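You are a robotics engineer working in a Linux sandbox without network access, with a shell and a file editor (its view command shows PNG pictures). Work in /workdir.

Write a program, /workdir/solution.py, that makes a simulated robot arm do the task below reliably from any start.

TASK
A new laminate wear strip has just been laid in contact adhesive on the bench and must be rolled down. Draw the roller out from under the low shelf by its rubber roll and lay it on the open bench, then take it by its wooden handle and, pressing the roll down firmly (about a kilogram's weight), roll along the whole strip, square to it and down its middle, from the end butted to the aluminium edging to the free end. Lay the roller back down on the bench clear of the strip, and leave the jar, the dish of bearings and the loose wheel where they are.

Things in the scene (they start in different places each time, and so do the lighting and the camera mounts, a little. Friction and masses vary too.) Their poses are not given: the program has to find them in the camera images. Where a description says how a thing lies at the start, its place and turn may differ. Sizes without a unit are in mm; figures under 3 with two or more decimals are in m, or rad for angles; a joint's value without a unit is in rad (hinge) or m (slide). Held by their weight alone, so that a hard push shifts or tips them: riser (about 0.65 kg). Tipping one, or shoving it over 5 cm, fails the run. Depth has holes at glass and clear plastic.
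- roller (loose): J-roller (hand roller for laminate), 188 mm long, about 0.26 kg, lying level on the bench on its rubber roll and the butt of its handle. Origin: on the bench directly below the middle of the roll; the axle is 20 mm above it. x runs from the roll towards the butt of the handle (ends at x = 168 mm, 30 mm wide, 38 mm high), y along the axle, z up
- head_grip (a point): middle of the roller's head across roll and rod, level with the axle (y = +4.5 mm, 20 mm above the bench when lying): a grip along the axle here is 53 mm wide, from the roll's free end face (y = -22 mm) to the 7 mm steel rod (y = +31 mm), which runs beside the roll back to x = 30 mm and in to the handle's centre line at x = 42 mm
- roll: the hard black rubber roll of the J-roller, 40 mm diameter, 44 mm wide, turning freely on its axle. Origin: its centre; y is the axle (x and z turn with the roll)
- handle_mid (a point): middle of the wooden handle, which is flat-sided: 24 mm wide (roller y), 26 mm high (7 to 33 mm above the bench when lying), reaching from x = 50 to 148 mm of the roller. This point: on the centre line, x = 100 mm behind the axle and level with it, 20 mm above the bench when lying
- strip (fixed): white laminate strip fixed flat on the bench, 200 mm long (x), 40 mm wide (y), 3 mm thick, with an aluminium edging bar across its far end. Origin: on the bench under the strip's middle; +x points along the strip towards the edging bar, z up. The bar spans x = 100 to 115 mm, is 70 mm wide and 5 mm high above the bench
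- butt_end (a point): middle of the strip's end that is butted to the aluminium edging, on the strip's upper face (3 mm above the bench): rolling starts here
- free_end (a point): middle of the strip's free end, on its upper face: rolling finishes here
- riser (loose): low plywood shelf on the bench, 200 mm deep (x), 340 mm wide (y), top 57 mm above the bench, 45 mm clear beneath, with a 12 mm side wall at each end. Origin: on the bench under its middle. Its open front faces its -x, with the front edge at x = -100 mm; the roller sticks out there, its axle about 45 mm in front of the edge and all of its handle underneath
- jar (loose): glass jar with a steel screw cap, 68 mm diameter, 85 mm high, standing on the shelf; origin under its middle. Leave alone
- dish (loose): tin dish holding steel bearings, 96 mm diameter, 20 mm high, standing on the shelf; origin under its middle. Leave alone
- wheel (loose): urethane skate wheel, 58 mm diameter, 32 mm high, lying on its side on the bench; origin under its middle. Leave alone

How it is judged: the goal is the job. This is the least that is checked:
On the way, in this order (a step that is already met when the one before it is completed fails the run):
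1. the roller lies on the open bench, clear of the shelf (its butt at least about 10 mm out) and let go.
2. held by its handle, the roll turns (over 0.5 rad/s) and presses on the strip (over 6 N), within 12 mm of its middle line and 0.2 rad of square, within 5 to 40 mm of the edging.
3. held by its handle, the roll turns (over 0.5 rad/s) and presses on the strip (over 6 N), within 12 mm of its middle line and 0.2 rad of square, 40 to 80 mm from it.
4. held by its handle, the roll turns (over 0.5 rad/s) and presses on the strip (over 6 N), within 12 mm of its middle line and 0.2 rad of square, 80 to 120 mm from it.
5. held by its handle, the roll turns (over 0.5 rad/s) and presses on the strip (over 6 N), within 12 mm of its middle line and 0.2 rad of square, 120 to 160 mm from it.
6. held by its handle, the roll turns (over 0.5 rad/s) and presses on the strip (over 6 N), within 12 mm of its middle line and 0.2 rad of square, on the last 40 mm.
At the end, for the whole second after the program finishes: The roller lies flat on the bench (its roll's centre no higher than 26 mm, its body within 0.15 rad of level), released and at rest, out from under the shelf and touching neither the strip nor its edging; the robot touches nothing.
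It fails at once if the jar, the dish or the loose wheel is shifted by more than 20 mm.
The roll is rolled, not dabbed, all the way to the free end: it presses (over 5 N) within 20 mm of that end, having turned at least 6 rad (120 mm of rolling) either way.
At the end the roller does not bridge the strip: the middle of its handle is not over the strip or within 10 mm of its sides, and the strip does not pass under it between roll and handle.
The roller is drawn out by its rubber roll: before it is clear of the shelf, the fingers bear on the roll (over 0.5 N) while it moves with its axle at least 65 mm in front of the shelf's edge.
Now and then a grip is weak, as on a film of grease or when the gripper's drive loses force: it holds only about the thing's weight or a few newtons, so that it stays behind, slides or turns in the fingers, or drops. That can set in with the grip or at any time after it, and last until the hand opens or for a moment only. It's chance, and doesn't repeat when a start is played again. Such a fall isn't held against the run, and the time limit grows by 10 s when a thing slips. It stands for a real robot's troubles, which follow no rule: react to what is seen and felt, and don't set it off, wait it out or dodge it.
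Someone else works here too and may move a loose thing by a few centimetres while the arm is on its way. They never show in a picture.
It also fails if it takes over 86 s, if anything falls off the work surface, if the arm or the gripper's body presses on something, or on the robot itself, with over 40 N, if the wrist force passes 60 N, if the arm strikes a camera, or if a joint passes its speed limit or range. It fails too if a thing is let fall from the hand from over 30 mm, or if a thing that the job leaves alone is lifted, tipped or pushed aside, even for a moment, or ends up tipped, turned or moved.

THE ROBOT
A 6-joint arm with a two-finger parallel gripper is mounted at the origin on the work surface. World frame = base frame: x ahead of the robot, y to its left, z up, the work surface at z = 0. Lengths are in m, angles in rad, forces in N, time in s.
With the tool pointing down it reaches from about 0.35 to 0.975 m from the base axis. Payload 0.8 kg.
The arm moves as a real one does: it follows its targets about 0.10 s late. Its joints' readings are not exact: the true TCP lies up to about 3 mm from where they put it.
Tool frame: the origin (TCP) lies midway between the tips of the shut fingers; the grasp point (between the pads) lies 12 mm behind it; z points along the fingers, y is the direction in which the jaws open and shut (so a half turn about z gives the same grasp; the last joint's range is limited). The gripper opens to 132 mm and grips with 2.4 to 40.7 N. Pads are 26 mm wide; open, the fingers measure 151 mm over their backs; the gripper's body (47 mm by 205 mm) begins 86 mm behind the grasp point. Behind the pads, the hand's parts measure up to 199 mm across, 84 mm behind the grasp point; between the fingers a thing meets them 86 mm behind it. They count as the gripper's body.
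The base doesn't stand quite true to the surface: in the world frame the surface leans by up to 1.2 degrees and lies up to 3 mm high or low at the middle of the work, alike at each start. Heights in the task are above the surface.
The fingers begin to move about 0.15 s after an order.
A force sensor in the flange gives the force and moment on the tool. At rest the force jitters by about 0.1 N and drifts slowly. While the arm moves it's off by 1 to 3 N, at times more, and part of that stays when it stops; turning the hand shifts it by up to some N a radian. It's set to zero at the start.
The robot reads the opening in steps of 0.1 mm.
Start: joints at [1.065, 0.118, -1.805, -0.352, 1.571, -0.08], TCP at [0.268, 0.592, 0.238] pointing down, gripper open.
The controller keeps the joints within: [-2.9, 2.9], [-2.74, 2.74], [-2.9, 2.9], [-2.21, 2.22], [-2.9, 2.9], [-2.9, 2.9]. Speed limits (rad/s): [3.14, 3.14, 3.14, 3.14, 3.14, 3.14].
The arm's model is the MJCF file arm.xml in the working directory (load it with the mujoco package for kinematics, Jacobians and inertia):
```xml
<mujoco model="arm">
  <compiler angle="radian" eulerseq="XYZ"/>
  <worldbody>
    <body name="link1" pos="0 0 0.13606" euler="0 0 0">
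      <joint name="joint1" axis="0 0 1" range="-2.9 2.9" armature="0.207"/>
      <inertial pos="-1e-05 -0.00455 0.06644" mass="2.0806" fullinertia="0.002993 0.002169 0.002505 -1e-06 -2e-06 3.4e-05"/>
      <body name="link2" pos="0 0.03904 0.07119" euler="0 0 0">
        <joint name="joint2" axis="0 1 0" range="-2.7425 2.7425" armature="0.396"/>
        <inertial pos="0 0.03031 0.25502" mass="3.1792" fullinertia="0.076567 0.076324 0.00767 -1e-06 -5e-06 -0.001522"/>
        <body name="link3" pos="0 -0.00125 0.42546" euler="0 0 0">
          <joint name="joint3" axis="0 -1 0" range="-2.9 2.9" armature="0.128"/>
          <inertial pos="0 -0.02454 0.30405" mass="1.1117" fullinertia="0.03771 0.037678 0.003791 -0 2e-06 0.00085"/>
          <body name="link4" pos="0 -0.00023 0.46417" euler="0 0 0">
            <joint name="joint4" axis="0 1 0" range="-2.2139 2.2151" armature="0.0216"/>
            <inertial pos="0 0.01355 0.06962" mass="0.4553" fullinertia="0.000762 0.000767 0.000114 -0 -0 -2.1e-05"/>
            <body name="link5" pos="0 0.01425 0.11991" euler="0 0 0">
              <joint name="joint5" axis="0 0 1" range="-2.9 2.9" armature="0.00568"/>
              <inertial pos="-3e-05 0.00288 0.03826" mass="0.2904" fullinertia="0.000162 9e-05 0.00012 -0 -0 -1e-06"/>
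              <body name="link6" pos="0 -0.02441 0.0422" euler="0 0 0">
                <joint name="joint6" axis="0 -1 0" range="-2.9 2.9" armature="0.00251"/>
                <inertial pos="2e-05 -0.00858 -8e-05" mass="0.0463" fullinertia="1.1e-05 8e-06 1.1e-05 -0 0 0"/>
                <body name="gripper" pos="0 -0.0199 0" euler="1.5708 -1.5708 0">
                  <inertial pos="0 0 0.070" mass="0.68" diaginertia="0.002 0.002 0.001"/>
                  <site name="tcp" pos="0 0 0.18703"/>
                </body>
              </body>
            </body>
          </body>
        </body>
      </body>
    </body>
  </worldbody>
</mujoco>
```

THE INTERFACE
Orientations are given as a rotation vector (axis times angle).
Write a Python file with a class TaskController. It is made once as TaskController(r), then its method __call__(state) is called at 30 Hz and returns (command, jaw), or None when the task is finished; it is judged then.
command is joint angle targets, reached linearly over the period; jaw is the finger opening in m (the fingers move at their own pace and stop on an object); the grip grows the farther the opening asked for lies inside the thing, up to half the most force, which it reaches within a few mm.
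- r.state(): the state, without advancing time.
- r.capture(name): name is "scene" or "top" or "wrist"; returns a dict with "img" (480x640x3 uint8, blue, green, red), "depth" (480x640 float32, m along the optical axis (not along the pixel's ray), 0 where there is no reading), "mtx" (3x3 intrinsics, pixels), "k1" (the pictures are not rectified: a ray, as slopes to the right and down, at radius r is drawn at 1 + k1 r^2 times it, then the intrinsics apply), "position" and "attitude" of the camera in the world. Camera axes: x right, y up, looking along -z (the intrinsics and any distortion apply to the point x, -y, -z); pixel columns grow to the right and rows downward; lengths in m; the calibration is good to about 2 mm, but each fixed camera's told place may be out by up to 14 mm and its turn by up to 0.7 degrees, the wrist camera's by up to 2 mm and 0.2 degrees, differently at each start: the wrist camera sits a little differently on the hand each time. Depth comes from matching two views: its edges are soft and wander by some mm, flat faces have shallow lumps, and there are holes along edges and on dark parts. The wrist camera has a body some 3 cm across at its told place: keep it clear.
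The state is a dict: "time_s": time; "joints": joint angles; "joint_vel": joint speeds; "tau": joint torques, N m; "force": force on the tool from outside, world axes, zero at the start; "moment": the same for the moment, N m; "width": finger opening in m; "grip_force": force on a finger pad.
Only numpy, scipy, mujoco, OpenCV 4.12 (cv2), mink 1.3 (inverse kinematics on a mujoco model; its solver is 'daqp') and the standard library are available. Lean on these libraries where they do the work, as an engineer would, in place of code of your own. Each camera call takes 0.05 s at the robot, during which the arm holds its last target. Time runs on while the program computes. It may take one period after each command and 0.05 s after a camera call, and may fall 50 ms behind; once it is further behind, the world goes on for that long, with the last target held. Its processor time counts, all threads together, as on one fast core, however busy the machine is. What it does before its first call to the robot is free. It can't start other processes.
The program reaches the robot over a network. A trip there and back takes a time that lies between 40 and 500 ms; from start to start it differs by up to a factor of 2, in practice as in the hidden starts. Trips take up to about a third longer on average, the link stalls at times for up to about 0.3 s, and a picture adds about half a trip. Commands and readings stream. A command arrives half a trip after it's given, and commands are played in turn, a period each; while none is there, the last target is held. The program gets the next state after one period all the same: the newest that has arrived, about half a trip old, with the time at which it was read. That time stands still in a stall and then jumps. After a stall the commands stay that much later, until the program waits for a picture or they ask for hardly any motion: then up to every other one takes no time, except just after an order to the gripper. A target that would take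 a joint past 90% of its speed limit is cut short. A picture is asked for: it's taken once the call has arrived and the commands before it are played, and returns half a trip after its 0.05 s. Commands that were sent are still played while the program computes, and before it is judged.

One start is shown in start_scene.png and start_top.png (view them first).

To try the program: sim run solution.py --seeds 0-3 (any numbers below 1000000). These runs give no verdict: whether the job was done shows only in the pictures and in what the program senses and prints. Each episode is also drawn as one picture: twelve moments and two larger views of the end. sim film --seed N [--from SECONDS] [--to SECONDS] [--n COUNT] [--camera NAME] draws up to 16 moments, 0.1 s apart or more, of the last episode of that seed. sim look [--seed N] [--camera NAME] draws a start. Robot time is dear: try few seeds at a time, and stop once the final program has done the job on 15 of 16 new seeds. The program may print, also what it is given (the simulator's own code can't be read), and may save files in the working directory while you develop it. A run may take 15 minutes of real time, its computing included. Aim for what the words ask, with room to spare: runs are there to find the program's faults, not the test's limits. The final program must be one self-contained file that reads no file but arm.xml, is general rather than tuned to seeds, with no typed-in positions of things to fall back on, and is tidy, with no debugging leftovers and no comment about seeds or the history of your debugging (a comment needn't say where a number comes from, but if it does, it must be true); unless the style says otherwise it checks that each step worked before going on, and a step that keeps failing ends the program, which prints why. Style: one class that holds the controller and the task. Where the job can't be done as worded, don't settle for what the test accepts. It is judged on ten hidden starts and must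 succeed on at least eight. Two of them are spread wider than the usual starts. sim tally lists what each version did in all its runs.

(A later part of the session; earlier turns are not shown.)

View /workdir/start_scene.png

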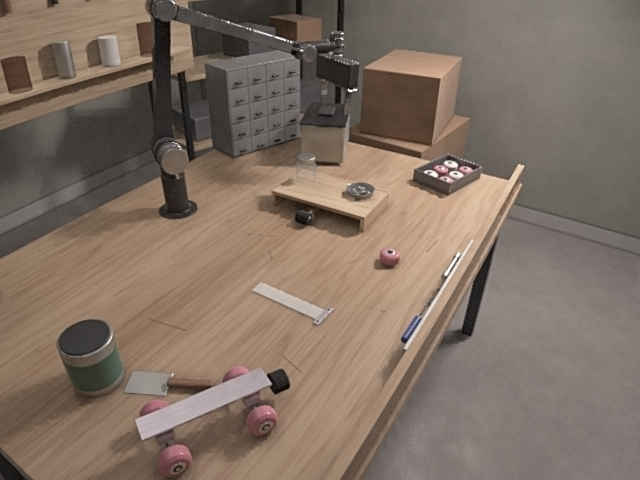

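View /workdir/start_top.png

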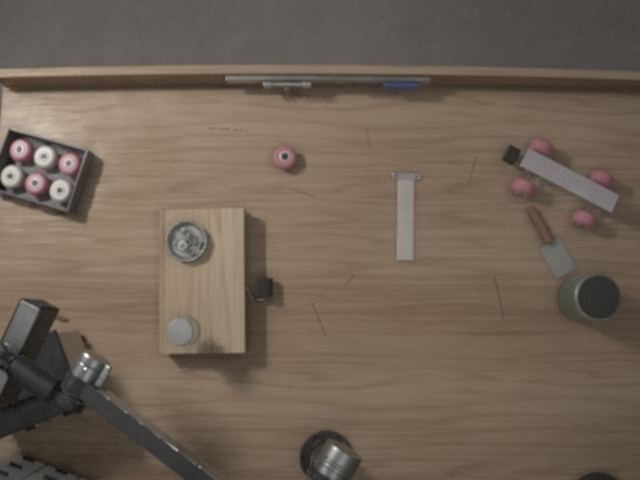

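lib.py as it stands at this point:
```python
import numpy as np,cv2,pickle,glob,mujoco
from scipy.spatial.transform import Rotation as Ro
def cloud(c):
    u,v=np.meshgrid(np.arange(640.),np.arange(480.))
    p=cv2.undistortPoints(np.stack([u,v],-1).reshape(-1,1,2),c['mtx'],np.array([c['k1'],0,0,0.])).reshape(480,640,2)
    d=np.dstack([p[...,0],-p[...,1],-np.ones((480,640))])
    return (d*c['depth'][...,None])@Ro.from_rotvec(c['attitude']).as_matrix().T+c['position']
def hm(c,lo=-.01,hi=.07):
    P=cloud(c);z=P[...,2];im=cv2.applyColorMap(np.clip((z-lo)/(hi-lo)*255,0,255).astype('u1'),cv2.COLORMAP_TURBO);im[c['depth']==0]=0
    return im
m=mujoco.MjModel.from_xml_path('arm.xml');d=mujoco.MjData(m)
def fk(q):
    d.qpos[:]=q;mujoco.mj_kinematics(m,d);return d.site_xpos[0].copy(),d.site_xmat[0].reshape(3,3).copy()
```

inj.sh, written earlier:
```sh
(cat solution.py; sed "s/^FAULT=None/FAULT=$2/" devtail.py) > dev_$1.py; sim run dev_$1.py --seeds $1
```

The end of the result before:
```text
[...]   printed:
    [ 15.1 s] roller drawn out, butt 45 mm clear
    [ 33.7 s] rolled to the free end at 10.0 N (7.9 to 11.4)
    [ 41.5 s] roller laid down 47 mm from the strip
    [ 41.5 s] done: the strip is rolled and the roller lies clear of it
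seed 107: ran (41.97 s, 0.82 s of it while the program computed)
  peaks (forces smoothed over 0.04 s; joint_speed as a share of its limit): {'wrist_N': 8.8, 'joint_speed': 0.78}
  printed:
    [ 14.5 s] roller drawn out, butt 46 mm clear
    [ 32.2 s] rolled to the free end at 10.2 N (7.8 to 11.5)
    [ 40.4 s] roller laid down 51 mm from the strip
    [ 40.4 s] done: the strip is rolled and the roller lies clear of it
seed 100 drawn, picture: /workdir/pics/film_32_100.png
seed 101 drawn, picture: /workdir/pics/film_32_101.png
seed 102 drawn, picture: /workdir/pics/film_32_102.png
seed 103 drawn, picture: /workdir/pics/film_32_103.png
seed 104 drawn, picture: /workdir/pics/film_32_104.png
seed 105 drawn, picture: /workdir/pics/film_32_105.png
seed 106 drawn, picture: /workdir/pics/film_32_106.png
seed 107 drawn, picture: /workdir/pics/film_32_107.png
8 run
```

```bash
cd /workdir; sim run solution.py --seeds 5108-5115; python - <<'E'
import cv2,glob,numpy as np
f=[glob.glob(f'pics/film_*_{s}.png')[0] for s in [*range(100,108),*range(5108,5116)]]
im=[cv2.resize(cv2.imread(x)[675:],None,fx=.55,fy=.55,interpolation=cv2.INTER_AREA) for x in f];im+= [im[0]*0]*2
cv2.imwrite('m.png',np.vstack([np.hstack(im[i*3:i*3+3]) for i in range(6)]))
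E
```

View /workdir/m.png

```text
seed 5108: ran (42.65 s, 1.02 s of it while the program computed)
  peaks (forces smoothed over 0.04 s; joint_speed as a share of its limit): {'wrist_N': 8.93, 'joint_speed': 0.73}
  printed:
    [ 14.9 s] roller drawn out, butt 46 mm clear
    [ 33.0 s] rolled to the free end at 10.0 N (7.9 to 11.5)
    [ 41.0 s] roller laid down 49 mm from the strip
    [ 41.0 s] done: the strip is rolled and the roller lies clear of it
seed 5109: ran (42.13 s, 0.67 s of it while the program computed)
  peaks (forces smoothed over 0.04 s; joint_speed as a share of its limit): {'wrist_N': 9.28, 'joint_speed': 0.73}
  printed:
    [ 14.5 s] roller drawn out, butt 44 mm clear
    [ 32.8 s] rolled to the free end at 10.3 N (8.3 to 12.1)
    [ 40.5 s] roller laid down 51 mm from the strip
    [ 40.5 s] done: the strip is rolled and the roller lies clear of it
seed 5110: ran (41.45 s, 0.89 s of it while the program computed)
  peaks (forces smoothed over 0.04 s; joint_speed as a share of its limit): {'wrist_N': 9.43, 'joint_speed': 0.71}
  printed:
    [ 13.9 s] roller drawn out, butt 45 mm clear
    [ 31.8 s] rolled to the free end at 10.3 N (8.3 to 11.8)
    [ 39.9 s] roller laid down 50 mm from the strip
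    [ 39.9 s] done: the strip is rolled and the roller lies clear of it
seed 5111: ran (42.36 s, 0.76 s of it while the program computed)
  peaks (forces smoothed over 0.04 s; joint_speed as a share of its limit): {'wrist_N': 8.95, 'joint_speed': 0.71}
  printed:
    [ 14.6 s] roller drawn out, butt 45 mm clear
    [ 33.0 s] rolled to the free end at 10.2 N (8.1 to 11.4)
    [ 40.8 s] roller laid down 49 mm from the strip
    [ 40.8 s] done: the strip is rolled and the roller lies clear of it
seed 5112: ran (41.35 s, 1.02 s of it while the program computed)
  peaks (forces smoothed over 0.04 s; joint_speed as a share of its limit): {'wrist_N': 8.53, 'joint_speed': 0.59}
  printed:
    [ 14.2 s] roller drawn out, butt 46 mm clear
    [ 31.7 s] rolled to the free end at 9.8 N (7.7 to 10.7)
    [ 39.7 s] roller laid down 48 mm from the strip
    [ 39.7 s] done: the strip is rolled and the roller lies clear of it
seed 5113: ran (42.13 s, 0.78 s of it while the program computed)
  peaks (forces smoothed over 0.04 s; joint_speed as a share of its limit): {'wrist_N': 9.93, 'joint_speed': 0.64}
  printed:
    [ 14.2 s] roller drawn out, butt 46 mm clear
    [ 32.5 s] rolled to the free end at 10.9 N (8.1 to 12.1)
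    [ 40.5 s] roller laid down 51 mm from the strip
    [ 40.5 s] done: the strip is rolled and the roller lies clear of it
seed 5114: ran (42.56 s, 0.72 s of it while the program computed)
  peaks (forces smoothed over 0.04 s; joint_speed as a share of its limit): {'wrist_N': 8.91, 'joint_speed': 0.88}
  printed:
    [ 14.2 s] roller drawn out, butt 45 mm clear
    [ 32.5 s] rolled to the free end at 10.6 N (8.2 to 11.9)
    [ 41.0 s] roller laid down 51 mm from the strip
    [ 41.0 s] done: the strip is rolled and the roller lies clear of it
seed 5115: ran (42.96 s, 0.84 s of it while the program computed)
  peaks (forces smoothed over 0.04 s; joint_speed as a share of its limit): {'wrist_N': 9.16, 'joint_speed': 0.7}
  printed:
    [ 14.4 s] roller drawn out, butt 45 mm clear
    [ 32.6 s] rolled to the free end at 10.3 N (8.2 to 11.8)
    [ 41.4 s] roller laid down 48 mm from the strip
    [ 41.4 s] done: the strip is rolled and the roller lies clear of it
seed 5108 drawn, picture: /workdir/pics/film_40_5108.png
seed 5109 drawn, picture: /workdir/pics/film_40_5109.png
seed 5110 drawn, picture: /workdir/pics/film_40_5110.png
seed 5111 drawn, picture: /workdir/pics/film_40_5111.png
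seed 5112 drawn, picture: /workdir/pics/film_40_5112.png
seed 5113 drawn, picture: /workdir/pics/film_40_5113.png
seed 5114 drawn, picture: /workdir/pics/film_40_5114.png
seed 5115 drawn, picture: /workdir/pics/film_40_5115.png
8 run
```

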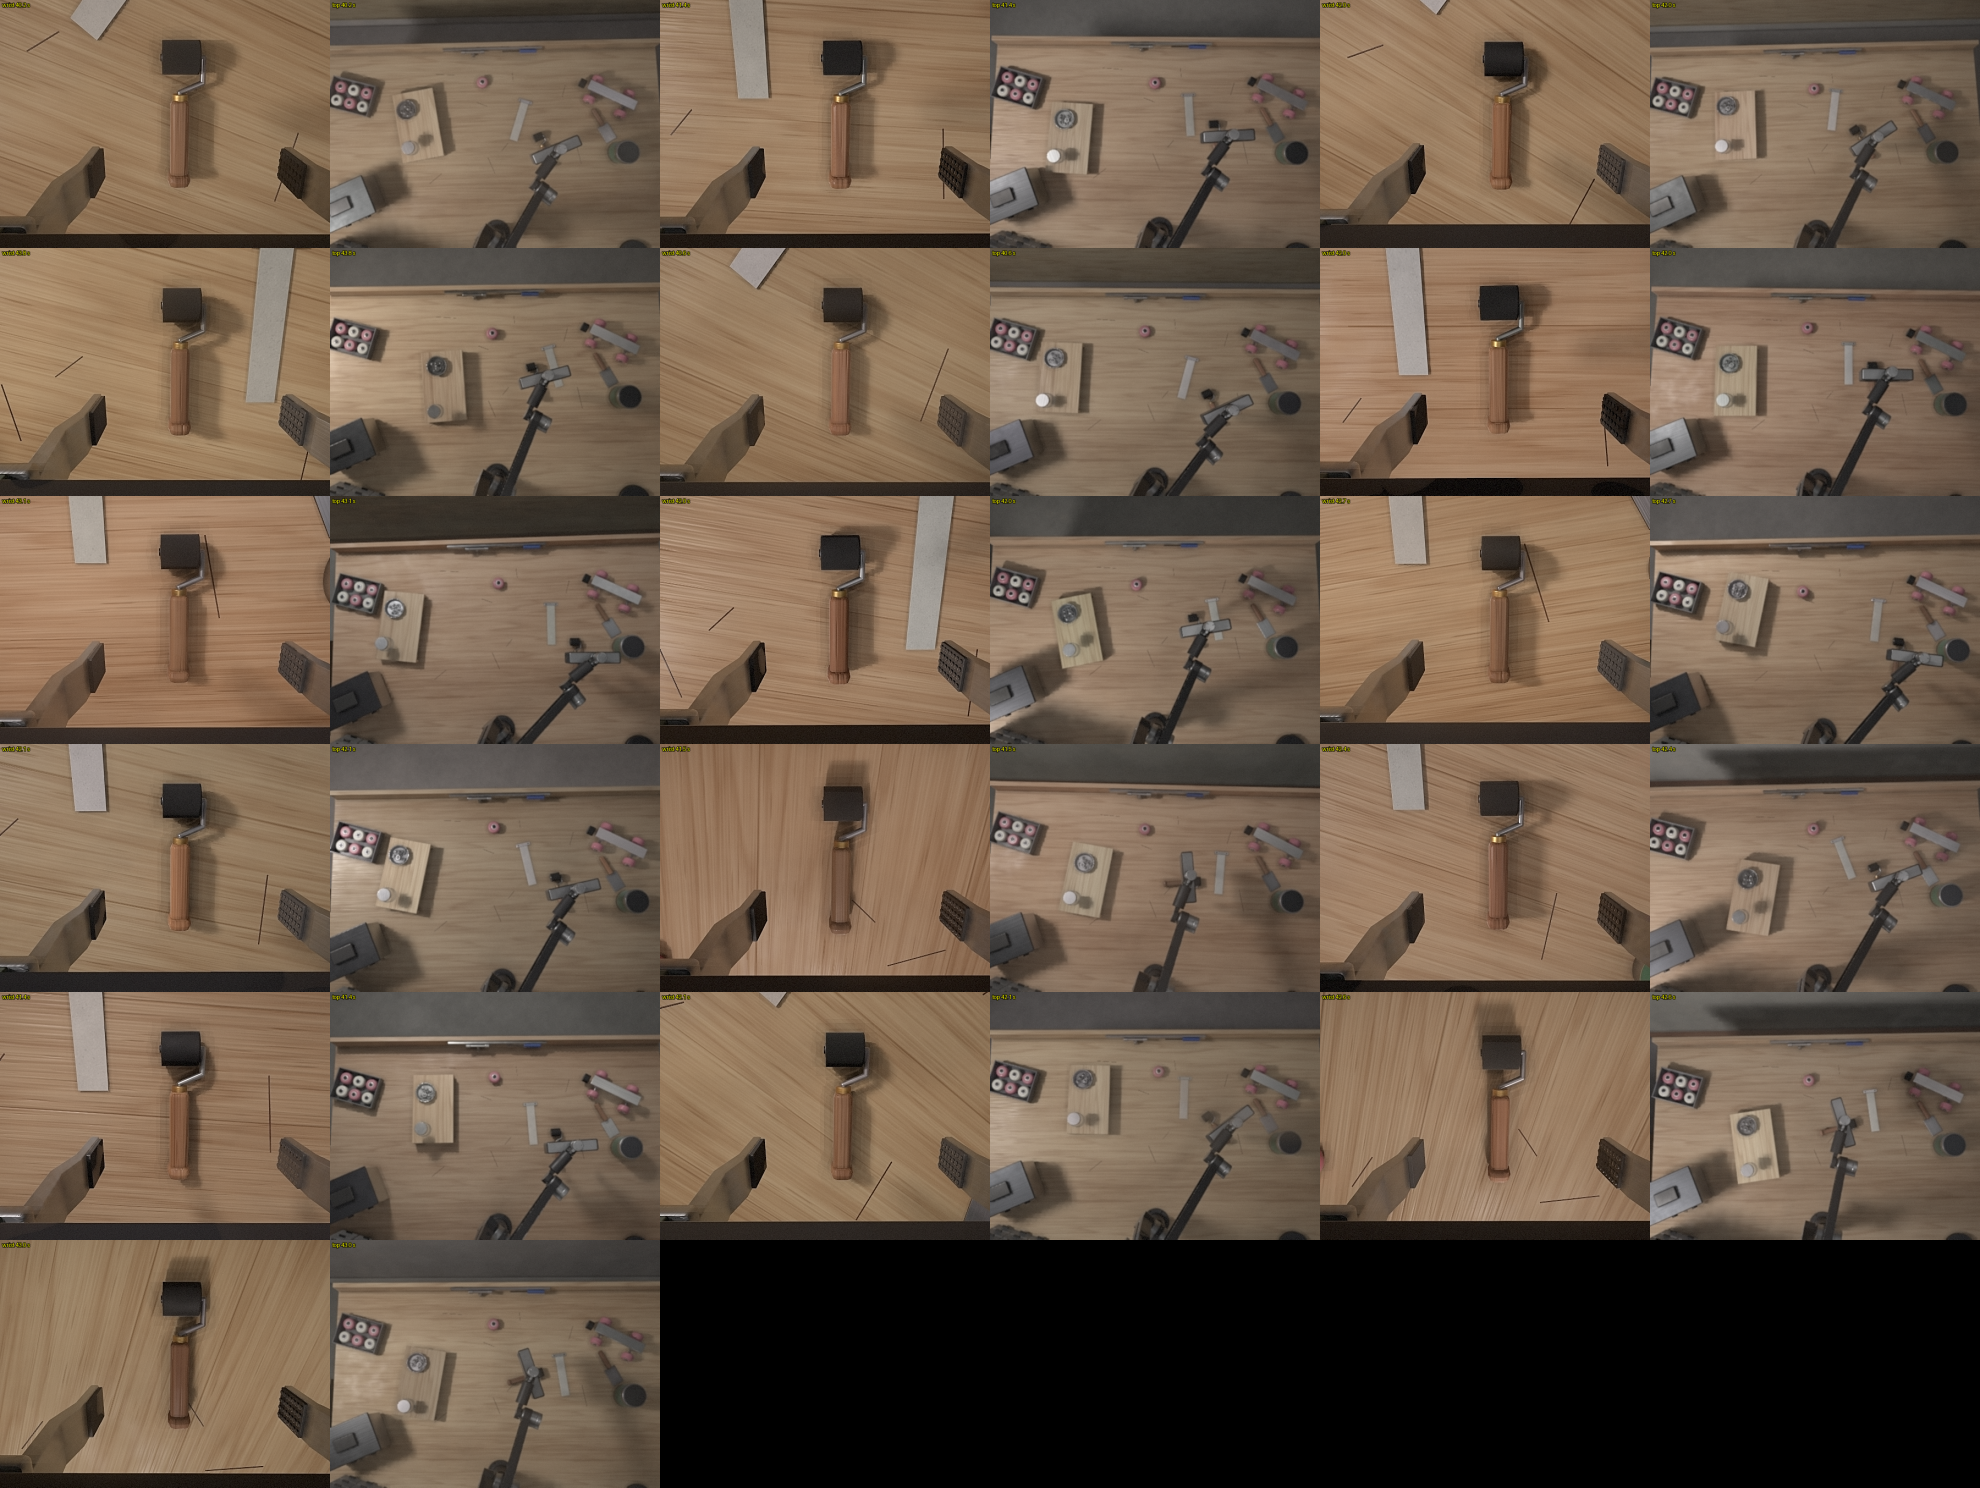

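```bash
cd /workdir; python - <<'E'
from lib import *
for f in sorted(glob.glob('data/run_*')):
    log,_=pickle.load(open(f,'rb'));q=np.array([s['q'] for s in log]);v=abs(np.array([s['joint_vel'] for s in log]))/3.14;c=abs(np.diff(q,axis=0))*30/3.14
    i,j=np.unravel_index(v.argmax(),v.shape);print(f,'cmd %.2f near %.2f meas %.2f'%(c.max(),c[max(0,i-20):i+1,j].max(),v.max()),'J',j+1,log[i]['tag'],'stall %.2f'%np.diff([s['time_s'] for s in log[max(0,i-20):i+3]]).max())
E
python - <<'E'
import subprocess,cv2,glob,numpy as np
o=[]
for s in [*range(100,108),*range(5108,5116)]:
    p=subprocess.run(f'sim film --seed {s} --from 0 --to 40 --n 2 --camera top',shell=True,capture_output=True,text=True).stdout.split()[-1]
    im=cv2.imread(p);w=im.shape[1]//2 if im[:, -5:].any() else im.shape[1]//3
    o.append(cv2.resize(np.clip(cv2.absdiff(im[:,:w],im[:,w:2*w])*3.,0,255).astype('u1'),(480,360)))
print(im.shape);cv2.imwrite('m.png',np.vstack([np.hstack(o[i*4:i*4+4]) for i in range(4)]))
E
sim film --seed 106 --from 26 --to 33.8 --n 9 --camera wrist | awk '{print $2}' | xargs -I{} cp {} roll.png
```

View /workdir/m.png

View /workdir/roll.png

```text
data/run_19345.pkl cmd 0.62 near 0.62 meas 0.63 J 6 _draw_out/_view_roller/_move/_step stall 0.05
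data/run_28076.pkl cmd 0.68 near 0.68 meas 0.69 J 6 _draw_out/_view_roller/_move/_step stall 0.04
data/run_37210.pkl cmd 0.67 near 0.67 meas 0.67 J 6 _draw_out/_view_roller/_move/_step stall 0.04
data/run_43765.pkl cmd 0.63 near 0.63 meas 0.64 J 6 _draw_out/_view_roller/_move/_step stall 0.05
data/run_44988.pkl cmd 0.65 near 0.65 meas 0.76 J 6 _draw_out/_view_roller/_move/_step stall 0.19
data/run_54926.pkl cmd 0.58 near 0.20 meas 0.75 J 5 _free_hand/_put_down/_carry/_shift_roll/_move/_step stall 0.25
data/run_557.pkl cmd 0.61 near 0.61 meas 0.62 J 6 _draw_out/_view_roller/_move/_step stall 0.05
data/run_56161.pkl cmd 0.68 near 0.68 meas 0.69 J 6 _draw_out/_view_roller/_move/_step stall 0.05
data/run_59935.pkl cmd 0.69 near 0.69 meas 0.70 J 4 _lay_aside/_free_hand/_put_down/_shift_roll/_move/_step stall 0.05
data/run_65943.pkl cmd 0.66 near 0.66 meas 0.67 J 4 _lay_aside/_free_hand/_put_down/_shift_roll/_move/_step stall 0.04
data/run_7171.pkl cmd 0.66 near 0.64 meas 0.66 J 6 _draw_out/_view_roller/_move/_step stall 0.06
data/run_76132.pkl cmd 0.63 near 0.63 meas 0.62 J 6 _draw_out/_view_roller/_move/_step stall 0.05
data/run_86898.pkl cmd 0.66 near 0.66 meas 0.73 J 6 _draw_out/_view_roller/_move/_step stall 0.23
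(450, 1200, 3)
```

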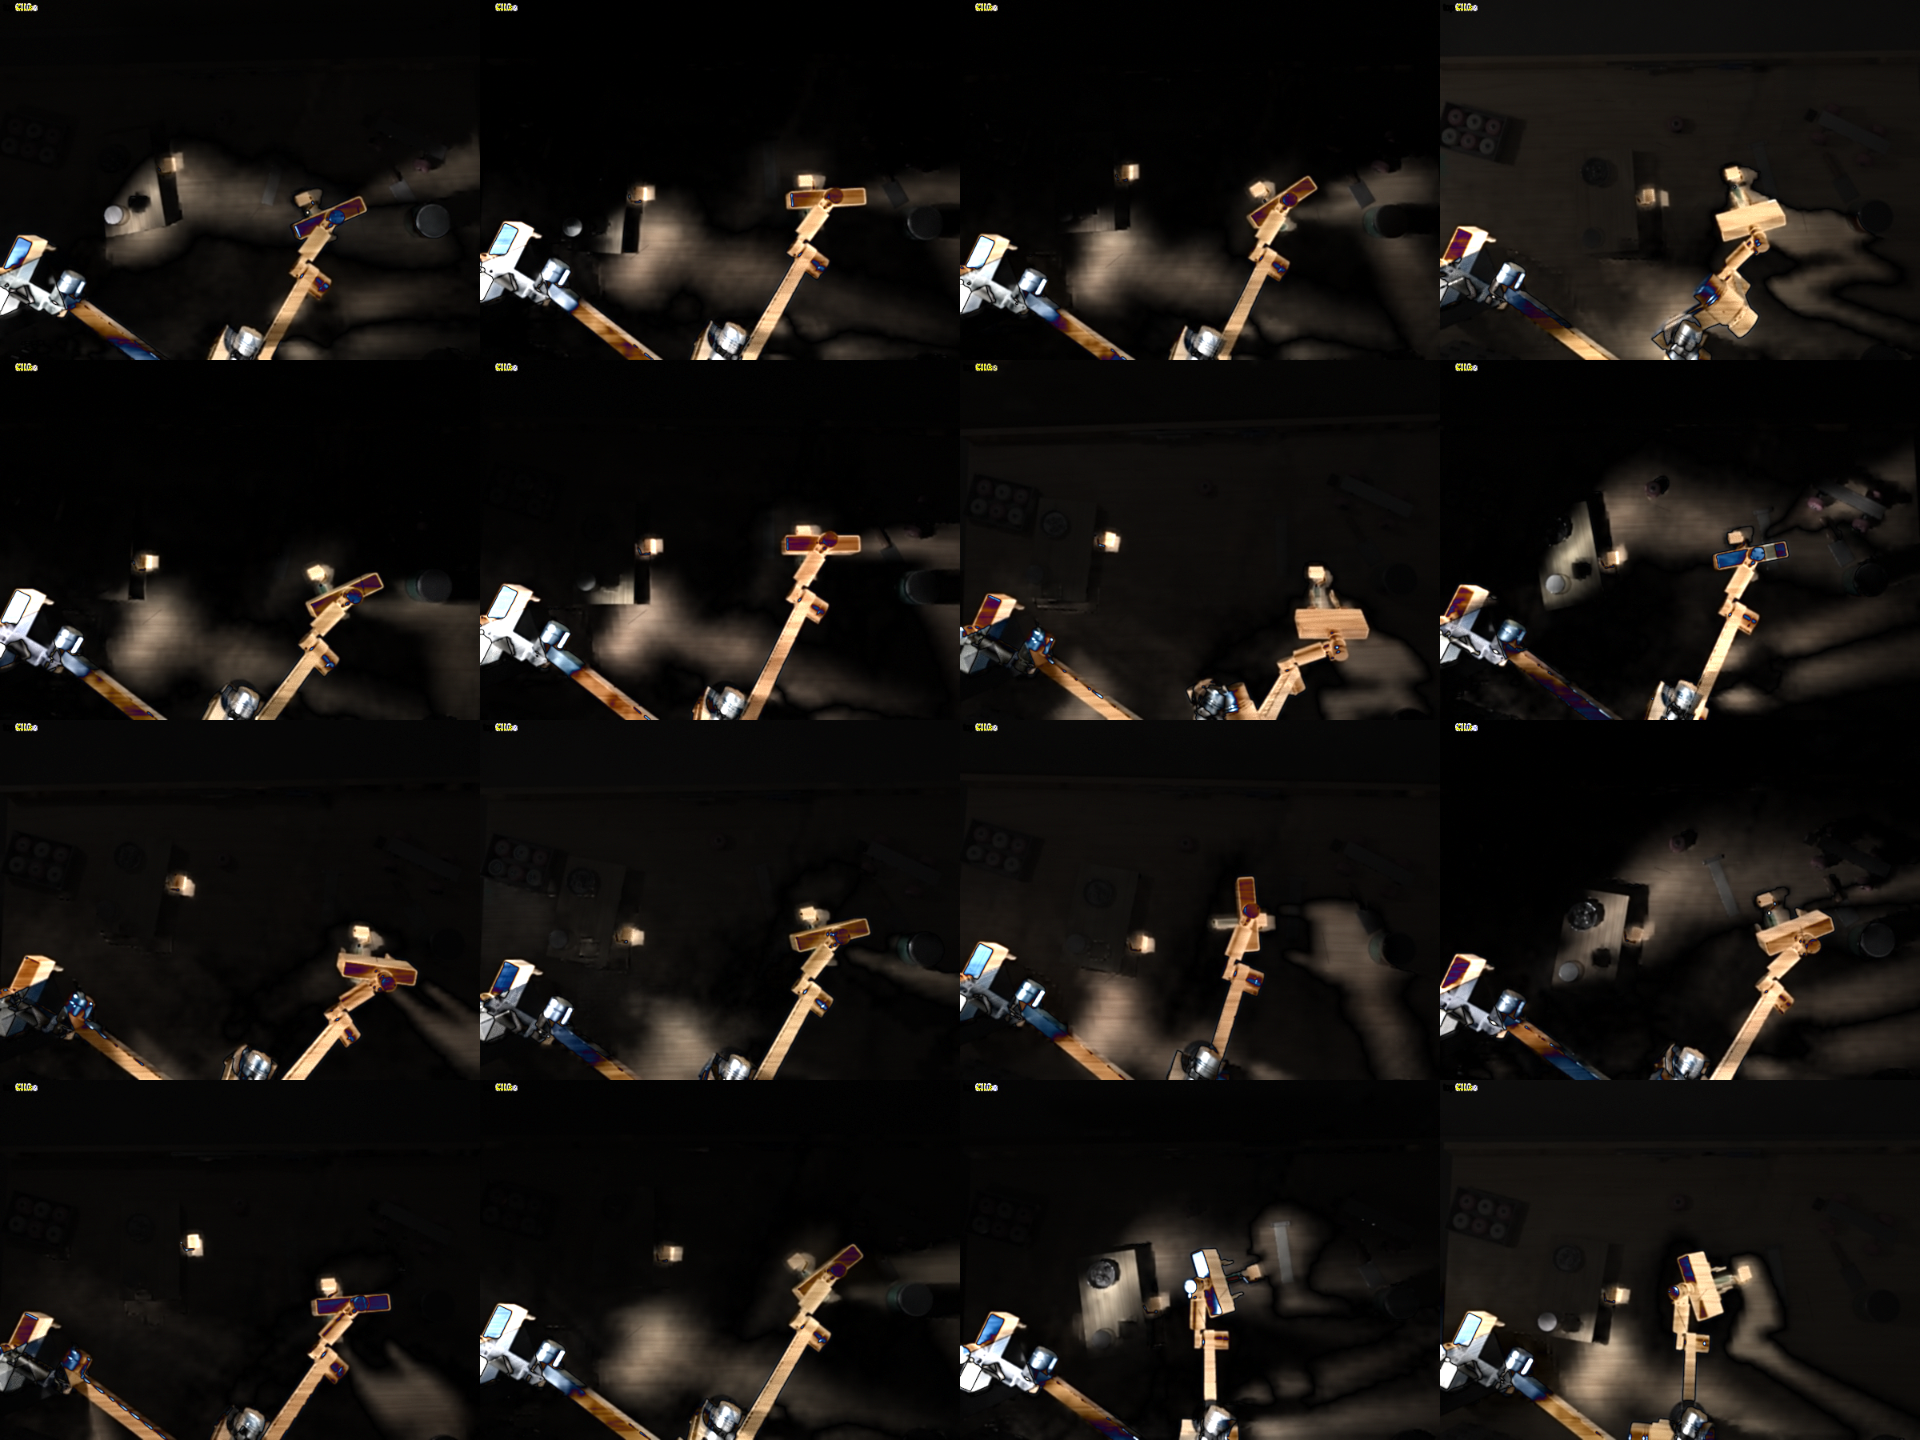

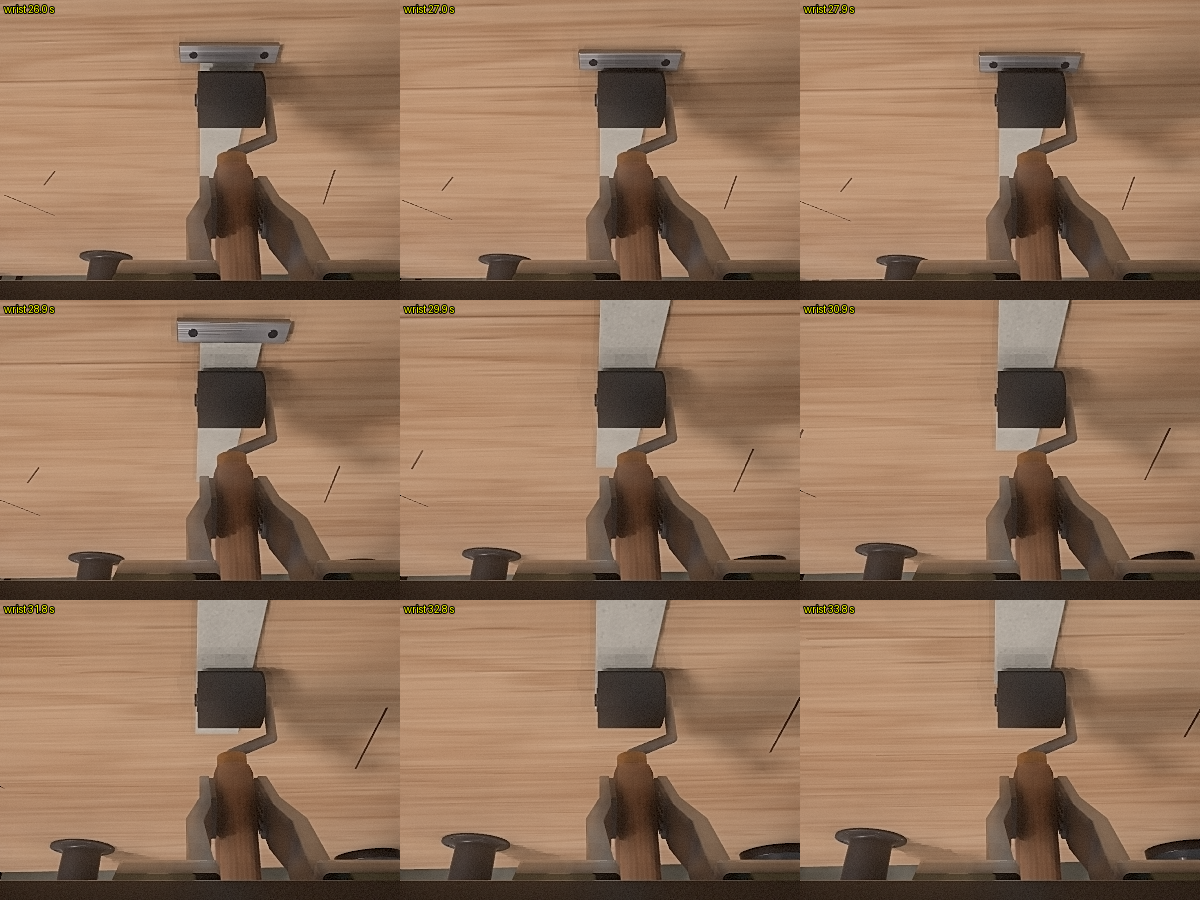

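```bash
cd /workdir; rm -rf dev*.py base.py grab.py t[1-4].py lib.py plot.py seg.py replay.py inj.sh m.png roll.png data __pycache__; ls; sim tally; sha256sum solution.py | cut -c1-12; grep -n -i -E "seed|debug|pickle|open\(\"" solution.py; wc -l solution.py
```

```text
arm.xml
pics
solution.py
start_scene.png
start_top.png
versions 1-1: 9 runs
version 2, base.py: 1 runs, on seeds 1; peak wrist force 27 N, highest fall 0 mm, largest shift of a thing to be left alone 0 mm
version 3, dev.py: 1 runs, on seeds 1; peak wrist force 11 N, highest fall 0 mm, largest shift of a thing to be left alone 0 mm
version 4, dev.py: 1 runs, on seeds 1; peak wrist force 13 N, highest fall 0 mm, largest shift of a thing to be left alone 0 mm
version 5, dev.py: 5 runs, on seeds 2-6; peak wrist force 12 N, highest fall 0 mm, largest shift of a thing to be left alone 0 mm
version 6, dev_7.py: 1 runs, on seeds 7; peak wrist force 10 N, highest fall 0 mm, largest shift of a thing to be left alone 0 mm
version 7, dev_8.py: 1 runs, on seeds 8; peak wrist force 9 N, highest fall 6 mm, largest shift of a thing to be left alone 0 mm
version 8, dev_9.py: 1 runs, on seeds 9; peak wrist force 9 N, highest fall 0 mm, largest shift of a thing to be left alone 0 mm
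version 9, dev_10.py: 1 runs, on seeds 10; peak wrist force 10 N, highest fall 0 mm, largest shift of a thing to be left alone 0 mm
version 10, dev_11.py: 1 runs, on seeds 11; peak wrist force 11 N, highest fall 0 mm, largest shift of a thing to be left alone 0 mm
version 11, dev_12.py: 1 runs, on seeds 12; peak wrist force 10 N, highest fall 0 mm, largest shift of a thing to be left alone 0 mm
version 12, dev_13.py: 1 runs, on seeds 13; peak wrist force 10 N, highest fall 0 mm, largest shift of a thing to be left alone 0 mm
version 13, solution.py as it stands: 16 runs, on seeds 100-107,5108-5115; peak wrist force 11 N, highest fall 0 mm, largest shift of a thing to be left alone 0 mm
71257128ed4f
810 solution.py
```

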